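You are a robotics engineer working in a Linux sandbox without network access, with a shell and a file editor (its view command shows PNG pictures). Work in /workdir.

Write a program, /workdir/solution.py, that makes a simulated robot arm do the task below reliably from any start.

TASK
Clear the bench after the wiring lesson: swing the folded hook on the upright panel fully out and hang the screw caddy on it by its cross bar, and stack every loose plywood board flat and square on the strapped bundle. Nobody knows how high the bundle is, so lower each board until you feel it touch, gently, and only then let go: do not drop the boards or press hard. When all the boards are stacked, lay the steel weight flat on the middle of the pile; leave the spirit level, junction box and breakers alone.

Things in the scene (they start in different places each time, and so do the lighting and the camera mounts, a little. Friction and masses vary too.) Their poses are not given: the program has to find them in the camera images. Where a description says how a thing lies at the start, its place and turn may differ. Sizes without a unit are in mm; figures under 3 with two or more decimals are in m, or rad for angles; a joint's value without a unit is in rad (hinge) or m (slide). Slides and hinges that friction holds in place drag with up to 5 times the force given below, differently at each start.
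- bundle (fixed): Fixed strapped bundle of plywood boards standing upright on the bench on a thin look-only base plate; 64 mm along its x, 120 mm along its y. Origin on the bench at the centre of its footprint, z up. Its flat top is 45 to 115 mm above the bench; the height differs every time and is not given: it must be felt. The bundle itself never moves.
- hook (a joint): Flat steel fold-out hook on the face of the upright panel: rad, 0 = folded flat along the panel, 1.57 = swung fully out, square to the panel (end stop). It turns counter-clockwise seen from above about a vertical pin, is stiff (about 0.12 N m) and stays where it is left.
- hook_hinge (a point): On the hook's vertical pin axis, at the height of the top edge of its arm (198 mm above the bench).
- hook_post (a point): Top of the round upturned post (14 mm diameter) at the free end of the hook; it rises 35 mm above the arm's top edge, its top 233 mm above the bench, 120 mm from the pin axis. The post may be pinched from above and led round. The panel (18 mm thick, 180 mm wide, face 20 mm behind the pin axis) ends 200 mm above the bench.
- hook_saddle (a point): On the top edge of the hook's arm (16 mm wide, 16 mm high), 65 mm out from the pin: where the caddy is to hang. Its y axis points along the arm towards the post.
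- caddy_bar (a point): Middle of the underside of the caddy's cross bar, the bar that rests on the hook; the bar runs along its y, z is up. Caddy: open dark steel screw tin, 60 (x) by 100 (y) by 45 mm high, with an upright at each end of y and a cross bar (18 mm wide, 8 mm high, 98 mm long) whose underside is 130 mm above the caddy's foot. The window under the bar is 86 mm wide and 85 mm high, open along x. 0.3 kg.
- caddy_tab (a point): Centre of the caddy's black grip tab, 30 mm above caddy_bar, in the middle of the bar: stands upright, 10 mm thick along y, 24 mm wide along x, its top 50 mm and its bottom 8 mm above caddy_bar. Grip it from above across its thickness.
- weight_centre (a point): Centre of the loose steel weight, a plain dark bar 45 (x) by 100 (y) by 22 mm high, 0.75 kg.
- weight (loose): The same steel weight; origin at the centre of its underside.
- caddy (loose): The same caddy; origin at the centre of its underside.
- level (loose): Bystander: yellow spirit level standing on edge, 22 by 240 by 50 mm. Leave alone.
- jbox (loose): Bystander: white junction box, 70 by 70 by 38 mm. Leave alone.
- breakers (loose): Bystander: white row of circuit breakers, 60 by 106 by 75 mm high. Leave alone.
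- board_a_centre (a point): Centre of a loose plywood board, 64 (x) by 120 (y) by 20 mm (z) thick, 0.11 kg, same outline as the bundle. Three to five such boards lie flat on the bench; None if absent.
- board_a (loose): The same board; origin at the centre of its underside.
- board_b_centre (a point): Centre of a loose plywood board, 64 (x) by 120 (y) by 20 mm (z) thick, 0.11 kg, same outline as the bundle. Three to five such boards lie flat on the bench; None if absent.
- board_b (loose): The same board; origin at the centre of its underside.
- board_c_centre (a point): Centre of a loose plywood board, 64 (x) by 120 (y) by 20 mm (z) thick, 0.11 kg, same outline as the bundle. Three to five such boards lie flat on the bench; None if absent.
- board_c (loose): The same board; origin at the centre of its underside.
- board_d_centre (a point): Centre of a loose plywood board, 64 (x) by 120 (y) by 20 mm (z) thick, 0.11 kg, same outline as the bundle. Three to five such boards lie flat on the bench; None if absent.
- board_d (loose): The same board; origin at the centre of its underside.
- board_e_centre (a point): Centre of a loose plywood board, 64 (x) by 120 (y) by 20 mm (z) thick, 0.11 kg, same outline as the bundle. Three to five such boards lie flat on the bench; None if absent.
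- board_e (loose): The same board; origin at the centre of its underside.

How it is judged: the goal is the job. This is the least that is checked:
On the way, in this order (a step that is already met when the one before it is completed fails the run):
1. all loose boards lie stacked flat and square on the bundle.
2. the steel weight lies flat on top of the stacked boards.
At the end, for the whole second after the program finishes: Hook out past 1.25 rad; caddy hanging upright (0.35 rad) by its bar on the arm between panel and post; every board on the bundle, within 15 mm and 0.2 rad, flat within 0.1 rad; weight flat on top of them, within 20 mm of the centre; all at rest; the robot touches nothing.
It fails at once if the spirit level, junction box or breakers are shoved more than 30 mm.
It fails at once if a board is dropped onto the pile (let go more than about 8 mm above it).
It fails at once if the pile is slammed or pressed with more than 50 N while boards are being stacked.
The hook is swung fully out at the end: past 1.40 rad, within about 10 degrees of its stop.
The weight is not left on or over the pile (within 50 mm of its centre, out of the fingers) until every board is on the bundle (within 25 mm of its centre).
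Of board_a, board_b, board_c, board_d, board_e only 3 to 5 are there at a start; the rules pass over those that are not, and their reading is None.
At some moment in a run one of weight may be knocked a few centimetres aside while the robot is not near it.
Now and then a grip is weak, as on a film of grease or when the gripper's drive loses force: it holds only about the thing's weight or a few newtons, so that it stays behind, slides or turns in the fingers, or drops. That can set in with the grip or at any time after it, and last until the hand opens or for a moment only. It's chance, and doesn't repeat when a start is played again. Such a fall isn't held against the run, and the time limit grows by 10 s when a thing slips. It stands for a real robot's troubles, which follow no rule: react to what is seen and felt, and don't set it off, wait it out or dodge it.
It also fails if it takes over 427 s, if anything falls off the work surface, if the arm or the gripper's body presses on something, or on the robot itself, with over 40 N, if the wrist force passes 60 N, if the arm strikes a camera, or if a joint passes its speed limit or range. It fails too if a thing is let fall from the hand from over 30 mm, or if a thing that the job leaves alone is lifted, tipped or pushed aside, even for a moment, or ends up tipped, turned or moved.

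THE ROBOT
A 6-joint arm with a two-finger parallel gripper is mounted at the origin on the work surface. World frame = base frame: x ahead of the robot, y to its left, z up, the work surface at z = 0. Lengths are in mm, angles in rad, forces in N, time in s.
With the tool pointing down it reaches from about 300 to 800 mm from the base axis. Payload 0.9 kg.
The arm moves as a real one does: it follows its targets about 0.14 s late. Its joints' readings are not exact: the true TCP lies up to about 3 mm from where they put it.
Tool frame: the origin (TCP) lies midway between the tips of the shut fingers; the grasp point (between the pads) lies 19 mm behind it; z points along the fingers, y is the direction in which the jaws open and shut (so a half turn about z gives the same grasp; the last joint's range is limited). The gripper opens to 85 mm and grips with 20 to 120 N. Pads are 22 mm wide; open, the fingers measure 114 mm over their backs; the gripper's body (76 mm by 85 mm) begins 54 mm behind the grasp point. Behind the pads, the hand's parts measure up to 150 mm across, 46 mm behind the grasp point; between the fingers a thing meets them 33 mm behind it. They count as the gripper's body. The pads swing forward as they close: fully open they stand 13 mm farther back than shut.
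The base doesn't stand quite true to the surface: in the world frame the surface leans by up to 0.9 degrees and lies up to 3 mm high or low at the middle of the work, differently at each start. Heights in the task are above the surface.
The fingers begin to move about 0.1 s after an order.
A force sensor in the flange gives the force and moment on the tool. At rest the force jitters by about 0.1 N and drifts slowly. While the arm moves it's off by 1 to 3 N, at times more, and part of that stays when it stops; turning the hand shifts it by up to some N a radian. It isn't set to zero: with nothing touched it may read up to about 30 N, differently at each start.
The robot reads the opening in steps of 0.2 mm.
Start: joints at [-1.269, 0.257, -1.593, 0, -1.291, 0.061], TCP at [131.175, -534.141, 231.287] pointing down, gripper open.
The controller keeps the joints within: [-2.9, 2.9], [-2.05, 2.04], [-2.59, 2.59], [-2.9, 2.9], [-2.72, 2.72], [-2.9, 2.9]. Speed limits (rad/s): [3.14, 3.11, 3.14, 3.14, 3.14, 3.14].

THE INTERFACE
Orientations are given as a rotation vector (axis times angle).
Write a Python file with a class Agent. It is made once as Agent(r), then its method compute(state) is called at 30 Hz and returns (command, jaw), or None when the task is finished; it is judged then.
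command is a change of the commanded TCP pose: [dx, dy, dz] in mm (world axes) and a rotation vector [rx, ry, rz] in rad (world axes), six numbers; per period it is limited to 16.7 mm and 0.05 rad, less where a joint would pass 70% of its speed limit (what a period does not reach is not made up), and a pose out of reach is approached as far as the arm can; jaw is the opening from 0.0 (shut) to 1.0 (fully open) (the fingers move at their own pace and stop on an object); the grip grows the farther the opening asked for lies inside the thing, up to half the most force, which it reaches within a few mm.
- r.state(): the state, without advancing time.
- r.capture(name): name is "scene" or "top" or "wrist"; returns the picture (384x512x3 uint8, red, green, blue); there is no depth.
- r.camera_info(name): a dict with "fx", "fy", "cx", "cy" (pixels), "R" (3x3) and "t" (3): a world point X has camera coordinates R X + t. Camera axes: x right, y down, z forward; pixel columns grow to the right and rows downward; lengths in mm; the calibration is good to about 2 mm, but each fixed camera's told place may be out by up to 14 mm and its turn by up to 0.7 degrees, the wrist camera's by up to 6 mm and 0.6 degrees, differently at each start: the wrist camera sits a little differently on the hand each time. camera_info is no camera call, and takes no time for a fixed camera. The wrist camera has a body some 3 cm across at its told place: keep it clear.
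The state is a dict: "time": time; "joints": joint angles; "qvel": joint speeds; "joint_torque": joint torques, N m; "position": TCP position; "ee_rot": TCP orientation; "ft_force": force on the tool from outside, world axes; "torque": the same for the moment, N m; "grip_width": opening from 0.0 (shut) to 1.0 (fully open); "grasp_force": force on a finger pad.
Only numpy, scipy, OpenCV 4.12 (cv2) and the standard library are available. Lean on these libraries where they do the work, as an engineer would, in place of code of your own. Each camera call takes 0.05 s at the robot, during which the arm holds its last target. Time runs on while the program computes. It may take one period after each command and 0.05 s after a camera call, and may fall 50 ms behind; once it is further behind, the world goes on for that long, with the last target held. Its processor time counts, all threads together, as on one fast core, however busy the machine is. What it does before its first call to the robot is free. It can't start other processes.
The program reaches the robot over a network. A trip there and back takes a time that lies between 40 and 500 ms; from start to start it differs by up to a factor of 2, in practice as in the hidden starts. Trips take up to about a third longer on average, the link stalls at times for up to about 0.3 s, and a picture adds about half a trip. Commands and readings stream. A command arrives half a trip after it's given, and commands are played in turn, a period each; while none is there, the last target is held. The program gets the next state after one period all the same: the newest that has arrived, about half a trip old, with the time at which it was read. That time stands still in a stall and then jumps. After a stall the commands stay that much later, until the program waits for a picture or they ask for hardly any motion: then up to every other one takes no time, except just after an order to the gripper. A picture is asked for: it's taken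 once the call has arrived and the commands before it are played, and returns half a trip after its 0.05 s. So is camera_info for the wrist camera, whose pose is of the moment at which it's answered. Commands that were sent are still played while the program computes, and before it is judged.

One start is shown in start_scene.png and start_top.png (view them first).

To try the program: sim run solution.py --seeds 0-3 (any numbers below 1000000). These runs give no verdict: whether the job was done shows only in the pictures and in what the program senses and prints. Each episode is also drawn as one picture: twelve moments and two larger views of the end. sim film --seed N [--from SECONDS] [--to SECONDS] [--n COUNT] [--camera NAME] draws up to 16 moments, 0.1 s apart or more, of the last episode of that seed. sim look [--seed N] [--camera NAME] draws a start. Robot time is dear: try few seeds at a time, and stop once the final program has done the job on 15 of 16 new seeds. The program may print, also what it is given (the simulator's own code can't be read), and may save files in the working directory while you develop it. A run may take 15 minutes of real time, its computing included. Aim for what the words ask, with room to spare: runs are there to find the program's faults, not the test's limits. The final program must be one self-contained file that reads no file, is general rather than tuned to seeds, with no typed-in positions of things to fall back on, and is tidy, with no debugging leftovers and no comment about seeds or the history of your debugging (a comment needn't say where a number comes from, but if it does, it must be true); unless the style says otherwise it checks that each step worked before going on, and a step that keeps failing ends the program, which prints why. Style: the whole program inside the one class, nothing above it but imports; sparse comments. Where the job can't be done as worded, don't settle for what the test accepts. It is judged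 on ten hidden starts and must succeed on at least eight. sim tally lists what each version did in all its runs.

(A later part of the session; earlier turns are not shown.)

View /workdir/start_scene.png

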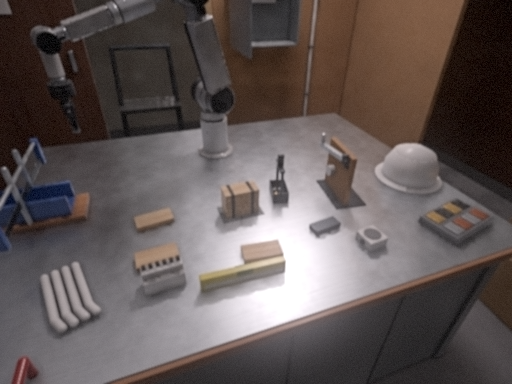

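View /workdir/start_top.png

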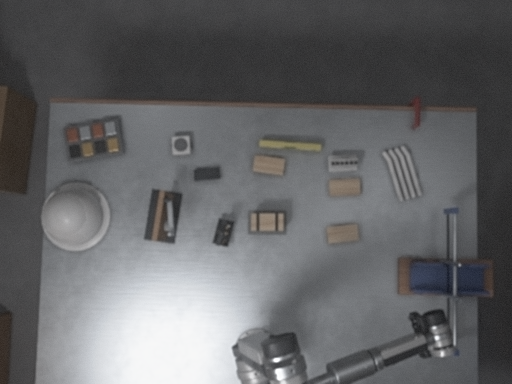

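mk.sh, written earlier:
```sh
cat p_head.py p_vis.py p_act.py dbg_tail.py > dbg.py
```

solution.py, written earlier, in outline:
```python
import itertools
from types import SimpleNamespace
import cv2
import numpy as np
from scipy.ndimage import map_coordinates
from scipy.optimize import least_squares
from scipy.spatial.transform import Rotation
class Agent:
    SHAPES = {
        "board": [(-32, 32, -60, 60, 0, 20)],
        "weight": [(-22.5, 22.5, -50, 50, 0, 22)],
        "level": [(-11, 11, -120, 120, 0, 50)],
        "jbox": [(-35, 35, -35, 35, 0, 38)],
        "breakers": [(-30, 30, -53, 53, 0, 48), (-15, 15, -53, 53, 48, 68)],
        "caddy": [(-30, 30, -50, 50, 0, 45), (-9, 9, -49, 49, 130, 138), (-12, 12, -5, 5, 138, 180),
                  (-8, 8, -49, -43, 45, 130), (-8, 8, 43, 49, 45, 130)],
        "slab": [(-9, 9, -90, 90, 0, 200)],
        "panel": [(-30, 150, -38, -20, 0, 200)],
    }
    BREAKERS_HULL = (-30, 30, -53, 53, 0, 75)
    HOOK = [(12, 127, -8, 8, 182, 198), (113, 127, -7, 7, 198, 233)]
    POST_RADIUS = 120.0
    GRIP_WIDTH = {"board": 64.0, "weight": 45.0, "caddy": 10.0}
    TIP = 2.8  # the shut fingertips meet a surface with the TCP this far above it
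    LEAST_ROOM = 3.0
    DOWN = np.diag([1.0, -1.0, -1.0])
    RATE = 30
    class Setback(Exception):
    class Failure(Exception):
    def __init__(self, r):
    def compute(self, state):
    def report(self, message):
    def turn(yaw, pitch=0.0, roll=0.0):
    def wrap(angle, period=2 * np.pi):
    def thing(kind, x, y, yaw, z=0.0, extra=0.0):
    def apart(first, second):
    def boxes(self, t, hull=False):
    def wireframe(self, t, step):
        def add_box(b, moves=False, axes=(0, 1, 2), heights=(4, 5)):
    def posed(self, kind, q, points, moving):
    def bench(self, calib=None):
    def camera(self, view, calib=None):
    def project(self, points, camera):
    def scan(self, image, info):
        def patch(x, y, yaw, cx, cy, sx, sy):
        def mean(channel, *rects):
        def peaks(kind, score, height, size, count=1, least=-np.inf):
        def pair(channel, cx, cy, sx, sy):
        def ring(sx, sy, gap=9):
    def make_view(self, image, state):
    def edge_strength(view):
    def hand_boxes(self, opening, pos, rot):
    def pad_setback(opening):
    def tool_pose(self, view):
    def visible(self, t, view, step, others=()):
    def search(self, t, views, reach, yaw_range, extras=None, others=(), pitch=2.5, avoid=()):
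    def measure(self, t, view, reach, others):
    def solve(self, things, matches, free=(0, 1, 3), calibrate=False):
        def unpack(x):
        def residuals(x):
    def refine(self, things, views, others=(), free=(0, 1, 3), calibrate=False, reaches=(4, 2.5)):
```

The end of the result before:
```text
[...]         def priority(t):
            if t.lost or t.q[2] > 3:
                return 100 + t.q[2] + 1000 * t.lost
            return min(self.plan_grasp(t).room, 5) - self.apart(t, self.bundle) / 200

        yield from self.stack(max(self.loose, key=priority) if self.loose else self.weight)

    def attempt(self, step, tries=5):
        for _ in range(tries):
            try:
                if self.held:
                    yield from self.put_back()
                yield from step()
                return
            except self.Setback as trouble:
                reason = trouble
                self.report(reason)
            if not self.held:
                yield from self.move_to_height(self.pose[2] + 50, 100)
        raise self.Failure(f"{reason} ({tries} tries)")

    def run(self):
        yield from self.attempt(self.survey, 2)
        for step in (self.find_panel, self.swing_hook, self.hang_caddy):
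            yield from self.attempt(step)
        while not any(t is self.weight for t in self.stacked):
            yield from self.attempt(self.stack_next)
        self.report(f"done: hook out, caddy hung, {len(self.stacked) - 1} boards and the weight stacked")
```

```bash
cd /workdir && sim film --seed 210 --from 88 --to 101 --n 12; cat dbg_tail.py mk.sh lg.py
```

View /workdir/pics/film_35_210.png

```text
picture: /workdir/pics/part_2_210.png


import pickle, time, os, traceback
np.set_printoptions(precision=2, suppress=True, linewidth=200)
Base = Agent
class Agent(Base):
    def __init__(s, r):
        super().__init__(r); s.log = []; s.notes = []; s.pics = []
    def note(s, *a, view=None, things=()):
        print(f"[{s.state['time']:.1f}]", *[round(float(x), 3) if isinstance(x, float) else x for x in a])
        s.notes.append((s.state['time'], a[0]))
        if view is not None:
            s.pics.append((s.state['time'], a[0], view.image, [s.visible(t, view, 4)[2] for t in things]))
    def make_view(s, image, state):
        v = super().make_view(image, state); v.image = image; s.__dict__.setdefault('raw', []).append((image, state, s.calib.copy())); return v
    def compute(s, st):
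        try: out = super().compute(st)
        except Exception: print(traceback.format_exc()[-900:]); out = None
        s.log.append(np.r_[st['time'], st['position'], st['ft_force'], st['grip_width'] * 85, st['grasp_force'], s.jaw * 85, s.__dict__.get('sent_pos', np.zeros(3)), st['torque']])
        if out is None or st["time"] > float(open("d/tmax").read()):
            keep = {k: s.__dict__.get(k) for k in ('mount_pos', 'mount_rot', 'focal', 'centre', 'calib', 'things')}
            name = f"d/run_{time.time():.0f}.pk"; print(name)
            pickle.dump((np.array(s.log), s.notes, s.pics, s.raw, keep), open(name, 'wb')); return None
        return out
cat p_head.py p_vis.py p_act.py dbg_tail.py > dbg.py
import sys,pickle,numpy as np,glob
np.set_printoptions(precision=2,suppress=True,linewidth=200)
f=sys.argv[1] if sys.argv[1]!='-' else sorted(glob.glob('d/run_*'))[-1]
log=pickle.load(open(f,'rb'))[0]
for r in log[(log[:,0]>=float(sys.argv[2]))&(log[:,0]<=float(sys.argv[3]))][::int(sys.argv[4])]: print(' '.join(f'{x:7.2f}' for x in np.r_[r[:10],r[12]]))
```

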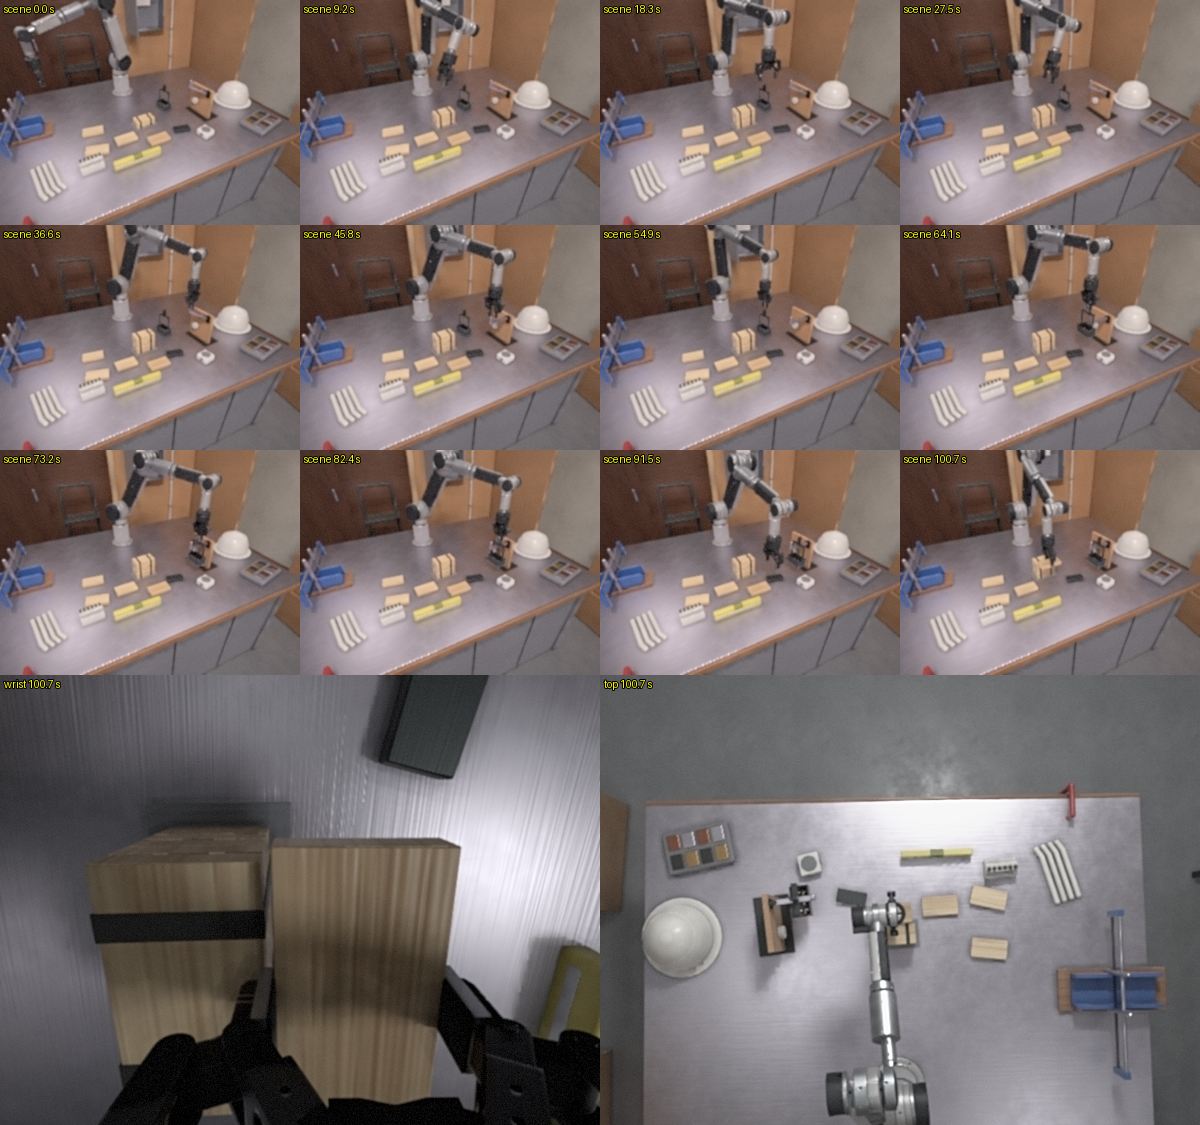

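```bash
cd /workdir && grep -n "self.note" p_*.py; cat show.py; echo 32 > d/tmax; sh mk.sh; sim run dbg.py --seeds 210
```

View /workdir/pics/part_2_210.png

```text
p_act.py:286:        self.note('sides', slab.support, [t.post_support for t in options], view=views[1], things=[self.panel])
p_act.py:338:                self.note('  guess', guess.q, guess.support, score, self.is_possible(guess))
p_act.py:344:                self.note('refound', best.q, best_score, view=views[0], things=[best])
p_act.py:396:        self.note('light', self.opening(), self.state["grasp_force"], grasp.room, opening, (pose[:2] - t.q[:2]))
p_act.py:443:        self.note('grip', best.kind, best.support, best.evidence, unturned.support, best.q - expected.q, view=view, things=[best])
p_act.py:467:            self.note('unsure', before)
p_act.py:476:        self.note('down', t.kind, felt)
p_act.py:487:        self.note('seated', start - self.pose[2])
p_act.py:525:        self.note('drag', pose, shift)
p_act.py:575:        self.note('hook', self.panel.q, self.panel.post_support, view=views[0], things=[self.panel])
p_act.py:601:        self.note('stop', self.pose[3] - yaw)
p_act.py:623:            self.note('caddy', caddy.q, caddy.support, view=views[0], things=[caddy])
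p_act.py:644:        self.note('hung', caddy.q[:3] - self.on_hook(65, 68), caddy.support, view=view, things=[caddy])
p_act.py:667:            self.note('see', t.kind, t.q, t.support, 'off', (t.q - self.bundle.q)[[0, 1, 3]], view=view, things=[t])
p_act.py:728:        self.note('survey', self.calib * [1, 1, 1, 57, 57, 57, 1, 57, 57], self.bundle.q, ' '.join(f'{t.kind}:{t.support:.2f}' for t in self.things))
import sys,pickle,cv2,numpy as np,glob
f=sys.argv[1] if len(sys.argv)>1 and sys.argv[1]!='-' else sorted(glob.glob('d/run_*'))[-1]
log,notes,pics,raw,keep=pickle.load(open(f,'rb'))
if len(sys.argv)>2: pics=[p for p in pics if float(sys.argv[2])<=p[0]<=float(sys.argv[3])]
out=[]
for t,n,im,P in pics:
    im=im[...,::-1].copy()
    for p in (np.vstack(P) if P else []): cv2.circle(im,tuple((p*8).astype(int).tolist()),5,(0,0,255),-1,cv2.LINE_AA,3)
    cv2.putText(im,f'{t:.1f} {n}',(3,15),0,.6,(0,255,0)); out.append(im)
while len(out)%4: out.append(out[0]*0)
cv2.imwrite('m.png',np.vstack([np.hstack(out[i:i+4]) for i in range(0,len(out),4)]))
seed 210: ran (33.61 s, 5.89 s of it while the program computed)
  peaks (forces smoothed over 0.04 s; joint_speed as a share of its limit): {'wrist_N': 1.22, 'joint_speed': 0.6}
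  printed:
    [24.2] survey [ 6.32 -3.    3.15 -0.39 -0.07  0.24 -2.08 -0.39  0.46] [498.47  -2.29   0.     0.06   0.     0.   116.23] bundle:0.72 board:0.86 board:0.86 board:0.83 board:0.76 weight:1.00 caddy:0.59 level:0.68 breakers:0.57 jbox:0.76
    d/run_1799227792.pk
seed 210 drawn, picture: /workdir/pics/film_36_210.png
1 run
```

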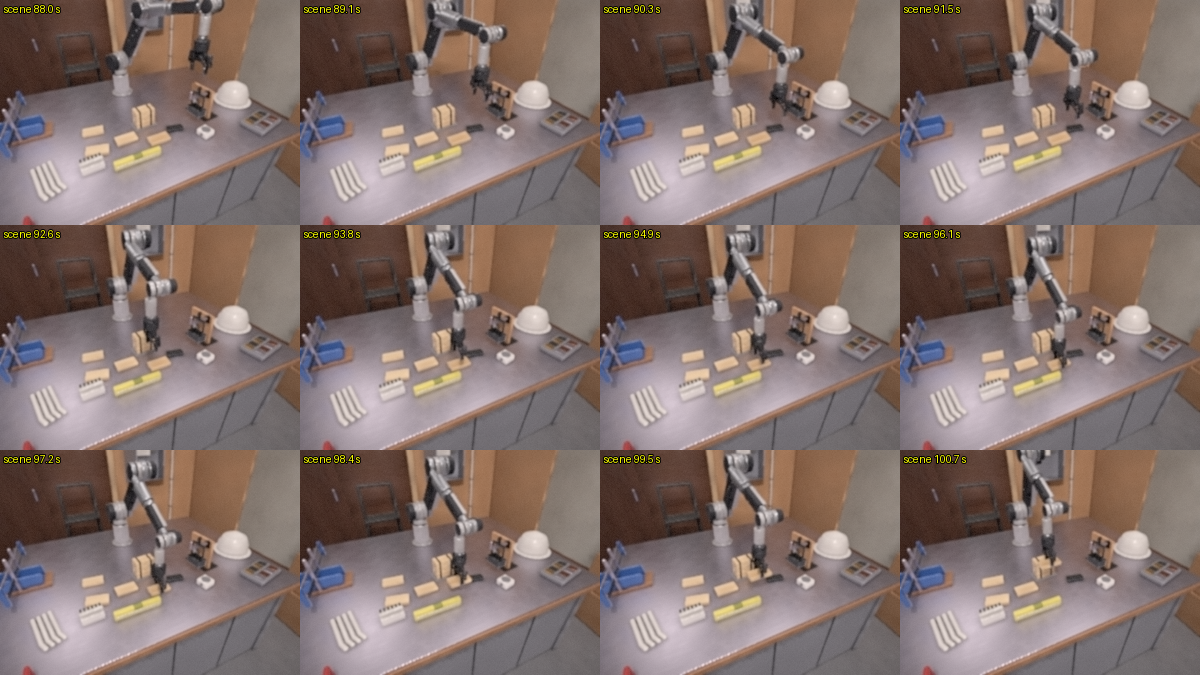

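```bash
cd /workdir && echo 106 > d/tmax; sim run dbg.py --seeds 210; python3 lg.py - 95 106 6; python3 show.py - 85 106; sed -n 405,450p p_act.py
```

```text
seed 210: stopped at 100.81 s: the force at the wrist passed 60 N (100.81 s, 6.86 s of it while the program computed)
  peaks (forces smoothed over 0.04 s; joint_speed as a share of its limit): {'wrist_N': 60.4, 'joint_speed': 0.6}
  printed:
    [24.0] survey [ 4.49 -3.91  2.91 -0.16  0.02  0.26 -2.35 -0.37  0.15] [498.39  -1.87   0.     0.06   0.     0.    90.87] bundle:0.66 board:0.87 board:0.86 board:0.85 board:0.75 weight:0.97 caddy:0.55 level:0.68 breakers:0.60 jbox:0.77
    [31.9] sides 0.992 [np.float64(0.675), np.float64(0.175)]
    [44.1] stop 1.594
    [49.0] hook [603.12 370.4    0.     3.25   0.     0.     1.58] 0.7
    49 s: hook out at 1.58 rad
    [53.0] caddy [372.53 205.97   0.     1.84   0.     0.     0.  ] 0.818
    [57.9] light 9.47 44.649 113.454 30.0 [0. 0.]
    [62.3] grip caddy 0.737 95.367 0.737 [ 0.52 -1.5  -6.25  0.    0.    0.    0.  ]
    [65.0] grip caddy 0.641 75.809 0.641 [-0.27 -0.2   0.57  0.    0.    0.    0.  ]
    [66.8] grip caddy 0.667 73.775 0.667 [-0.2   0.02  0.21  0.    0.    0.    0.  ]
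    [81.0] unsure -5.0
    [81.0] grip caddy 0.739 79.534 0.739 [-0.03 -0.04 -0.61  0.    0.    0.    0.  ]
    [84.6] down caddy -7.384
    [87.4] hung [0.68 1.65 0.  ] 0.863
    87 s: caddy hung 63 mm from the pin
    [90.4] see weight [627.65 148.19   0.     2.95   0.     0.     0.  ] 0.871 off [129.26 150.06   2.89]
    [92.4] see board [671.89  19.44   0.     0.03   0.     0.     0.  ] 0.957 off [173.5   21.31  -0.03]
    [97.2] light 63.021 30.045 23.533 84.0 [0. 0.]
    [99.1] grip board 1.0 45.212 1.0 [ 0.55 -0.77 -0.69  0.    0.    0.    0.  ]
seed 210 drawn, picture: /workdir/pics/film_37_210.png
1 run
        self.jaw = (width - 8) / 85
        yield from self.move_to_height(pose[2] + 20, 70)

    def let_go(self, opening):
        self.held = None
        yield from self.set_jaw(opening)
        yield from self.move_to_height(self.pose[2] + 50, 100)

    def check_grip(self):
        """Measures how the thing lies in the hand now. A board or the weight may have turned about the
        jaws' axis; the caddy hangs below that axis and only slides."""
        view = yield from self.picture()
        pos, rot = self.tool_pose(view)
        expected = self.carried(np.r_[pos, Rotation.from_matrix(rot @ self.DOWN).as_euler("ZYX")])
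        is_caddy, pivot = expected.kind == "caddy", pos - 12 * rot[:, 2]

        def fit(angle, drop, free, reach=0):
            t = self.thing(expected.kind, 0, 0, 0)
            t.outline_only = not is_caddy
            t.q[3:6] = expected.q[3:6] + [0, 0, angle]
            swing = self.turn(*t.q[3:6]) @ self.turn(*expected.q[3:6]).T
            t.q[:3] = pivot + swing @ (expected.q[:3] - pivot) - [0, 0, drop]
            if reach:
                self.search(t, [view], reach, 0, others=self.present(), pitch=1.5)
            self.refine([t], [view], self.present(), free, reaches=(5, 3, 2.5))
            return t

        best = unturned = fit(0, 0, (0, 1, 2))
        if best.support < 0.62:
            slid = [fit(0, drop, (0, 1, 2), 9) for drop in (0, 7, 14, 22)]
            turned = [] if is_caddy else [fit(sign * angle, drop, (0, 1, 2, 5), 15) for sign in (1, -1)
                                          for angle in (0.15, 0.3, 0.5, 0.75) for drop in (0, 8)]
            for group in (slid, turned):
                for t in group:
                    between_pads = abs((t.q[:3] - expected.q[:3]) @ rot[:, 1]) < 3
                    lead = 1.0 if any(best is g for g in group) else 1.4
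                    if between_pads and t.support > 0.65 and t.evidence > lead * best.evidence:
                        best = t
        self.note('grip', best.kind, best.support, best.evidence, unturned.support, best.q - expected.q, view=view, things=[best])
        if best.support < 0.35:
            raise self.Setback(f"the {best.kind} has shifted too far in the fingers")
        if best is unturned and abs(best.q[2] - expected.q[2]) < 3:
            best = fit(0, 0, (0, 1))
        else:
            self.shifted = True
        self.held_pos, self.held_rot = rot.T @ (best.q[:3] - pos), rot.T @ self.turn(*best.q[3:6])
Traceback (most recent call last):
  File "/workdir/show.py", line 11, in <module>
    cv2.imwrite('m.png',np.vstack([np.hstack(out[i:i+4]) for i in range(0,len(out),4)]))
                        ~~~~~~~~~^^^^^^^^^^^^^^^^^^^^^^^^^^^^^^^^^^^^^^^^^^^^^^^^^^^^^^
ValueError: need at least one array to concatenate
```

```bash
cd /workdir && ls; ls d | head -80; cat > stiff.py <<'E'
import pickle,glob,numpy as np
for f in sorted(glob.glob('d/run_*')):
    log,notes,*_=pickle.load(open(f,'rb'))
    out=[]
    for t,n in notes:
        if n=='down':
            w=log[(log[:,0]>t-3)&(log[:,0]<t+1)]
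            base=np.median(w[:15,6]); i=np.argmax(w[:,6]-base>1.0)
            seg=w[i:i+6]
            out.append((round(w[:,6].max()-base,1), round((seg[-1,6]-seg[0,6])/(seg[-1,0]-seg[0,0]+1e-9)/1.1,1)))
    print(f,len(log),[(float(a),float(b)) for a,b in out])
E
python3 stiff.py
```

```text
d
dbg.py
dbg_tail.py
ed.py
ex1.py
ex2.py
f13.png
f21.png
f27.png
f41.png
fin.py
lg.py
logs
m.png
m0.png
m1.png
m2.png
m_scene.png
m_top.png
mk.sh
now.txt
o0.txt
o1.txt
o13.txt
o2.txt
o21.txt
o27.txt
o3.txt
o41.txt
off.py
p_act.py
p_head.py
p_vis.py
pics
prev.txt
rs.sh
show.py
solution.py
start_scene.png
start_top.png
t_b.py
t_fit.py
t_k.py
t_sc.py
t_top.py
test.py
test_tail.py
tops
v13.png
v21.png
v27.png
v41.png
ex1_0.pk
fit13.pk
fit21.pk
fit27.pk
fit41.pk
run_1799224728.pk
run_1799225030.pk
run_1799225240.pk
run_1799225416.pk
run_1799225553.pk
run_1799225987.pk
run_1799226153.pk
run_1799226270.pk
run_1799226402.pk
run_1799226517.pk
run_1799226695.pk
run_1799227440.pk
run_1799227505.pk
run_1799227544.pk
run_1799227584.pk
run_1799227792.pk
s13.pk
s21.pk
s27.pk
s41.pk
tmax
d/run_1799224728.pk 2946 [(8.2, 22.7), (8.6, -0.7)]
d/run_1799225030.pk 5377 [(9.5, 7.6), (9.5, 16.7), (9.3, 12.7), (9.9, 14.4), (11.1, 13.3)]
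d/run_1799225240.pk 6436 [(8.8, -1.1), (8.1, 9.8), (10.9, 20.1), (8.7, 3.5), (9.0, 7.4), (15.7, 1.4)]
d/run_1799225416.pk 5576 [(5.1, -0.5), (7.6, 9.6), (7.6, 6.7), (7.8, 5.8), (8.0, 5.2), (8.2, 4.4)]
d/run_1799225553.pk 5422 [(7.3, 9.7), (13.0, 9.4), (7.5, -4.9), (8.8, 3.1), (7.0, 5.6), (8.7, 1.9)]
d/run_1799225987.pk 4725 [(8.8, 8.4), (8.3, 11.3), (8.0, 7.7), (7.8, 6.9), (12.6, 11.3)]
d/run_1799226153.pk 4762 [(8.5, 8.8), (11.0, -1.6), (8.6, 3.9), (4.4, 9.1), (11.8, 2.4)]
d/run_1799226270.pk 4914 [(7.1, 10.2), (7.2, 0.8), (7.7, 3.0), (7.6, 13.4), (16.8, 5.5)]
d/run_1799226402.pk 1225 []
d/run_1799226517.pk 4605 [(7.3, 12.0), (13.4, 10.1)]
d/run_1799226695.pk 6303 [(7.0, 13.4), (12.1, 2.9), (13.4, 8.5), (12.8, 1.1)]
d/run_1799227440.pk 1058 []
d/run_1799227505.pk 1264 []
d/run_1799227544.pk 1277 []
d/run_1799227584.pk 1298 []
d/run_1799227792.pk 662 []
```

```bash
cd /workdir && cat > hs.py <<'E'
import pickle,glob,numpy as np,time,copy
from solution import Agent
np.set_printoptions(precision=2,suppress=True,linewidth=220)
for f in sorted(glob.glob('d/run_*')):
    log,notes,pics,raw,keep=pickle.load(open(f,'rb'))
    a=Agent(None); a.__dict__.update(keep)
    views=[a.make_view(im,st) for im,st,c in raw[:7]]
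    b=[t for t in keep['things'] if t.kind=='bundle'][0]; b.outline_only=False
    q=b.q.copy(); sc=[]
    for h in np.arange(45,116,5):
        b.q=q.copy(); sc.append(a.search(b,views,5,0,[h],()))
    b.q=q.copy(); t0=time.process_time(); a.search(b,views,5,0,np.arange(45,116,2.5),()); dt=time.process_time()-t0
    print(f[-8:-3],round(q[6],1),b.q[6],round(dt,2),np.array(sc))
E
python3 hs.py; python3 - <<'E'
import pickle,cv2,numpy as np
raw=pickle.load(open('/workdir/d/run_1799227792.pk','rb'))[3]
o=[r[0][...,::-1] for r in raw[:8]]
cv2.imwrite('/workdir/m.png',np.vstack([np.hstack(o[:4]),np.hstack(o[4:8])]))
E
```

View /workdir/m.png

```text
24728 50.0 50.0 0.13 [0.66 0.71 0.67 0.59 0.55 0.51 0.48 0.45 0.44 0.43 0.41 0.4  0.41 0.4  0.39]
25030 50.0 50.0 0.13 [0.66 0.71 0.67 0.59 0.55 0.51 0.48 0.45 0.44 0.43 0.41 0.4  0.41 0.4  0.39]
25240 111.0 110.0 0.13 [0.44 0.46 0.48 0.49 0.49 0.5  0.51 0.53 0.53 0.54 0.55 0.58 0.65 0.73 0.69]
25416 110.7 110.0 0.13 [0.4  0.41 0.43 0.44 0.44 0.45 0.47 0.49 0.49 0.5  0.52 0.54 0.61 0.68 0.63]
25553 104.3 105.0 0.13 [0.44 0.46 0.5  0.52 0.53 0.52 0.55 0.56 0.55 0.56 0.6  0.69 0.74 0.65 0.59]
25987 61.6 62.5 0.14 [0.5  0.54 0.61 0.69 0.67 0.6  0.54 0.51 0.49 0.48 0.48 0.48 0.49 0.48 0.47]
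26153 85.1 85.0 0.13 [0.5  0.5  0.5  0.5  0.5  0.52 0.58 0.66 0.71 0.66 0.58 0.53 0.5  0.47 0.46]
26270 71.3 72.5 0.13 [0.54 0.53 0.54 0.57 0.63 0.71 0.68 0.61 0.55 0.53 0.51 0.5  0.49 0.48 0.47]
26402 94.1 95.0 0.13 [0.4  0.42 0.42 0.43 0.43 0.44 0.45 0.46 0.51 0.61 0.67 0.58 0.51 0.47 0.44]
26517 94.1 95.0 0.13 [0.4  0.41 0.43 0.43 0.43 0.44 0.45 0.46 0.51 0.61 0.67 0.58 0.51 0.47 0.44]
26695 94.1 95.0 0.13 [0.4  0.41 0.42 0.43 0.43 0.44 0.45 0.46 0.51 0.61 0.66 0.58 0.51 0.47 0.44]
27440 52.7 52.5 0.13 [0.59 0.67 0.67 0.6  0.53 0.48 0.45 0.44 0.43 0.43 0.43 0.42 0.4  0.4  0.4 ]
27505 94.1 95.0 0.13 [0.39 0.4  0.42 0.42 0.44 0.46 0.48 0.48 0.5  0.55 0.58 0.55 0.54 0.54 0.58]
27544 107.7 107.5 0.13 [0.38 0.4  0.43 0.45 0.45 0.46 0.48 0.49 0.49 0.49 0.52 0.58 0.68 0.68 0.58]
27584 108.9 107.5 0.13 [0.43 0.45 0.46 0.47 0.49 0.5  0.51 0.53 0.53 0.54 0.57 0.59 0.67 0.71 0.64]
27792 116.2 115.0 0.13 [0.44 0.44 0.46 0.47 0.48 0.5  0.5  0.5  0.53 0.57 0.57 0.56 0.57 0.6  0.64]
```

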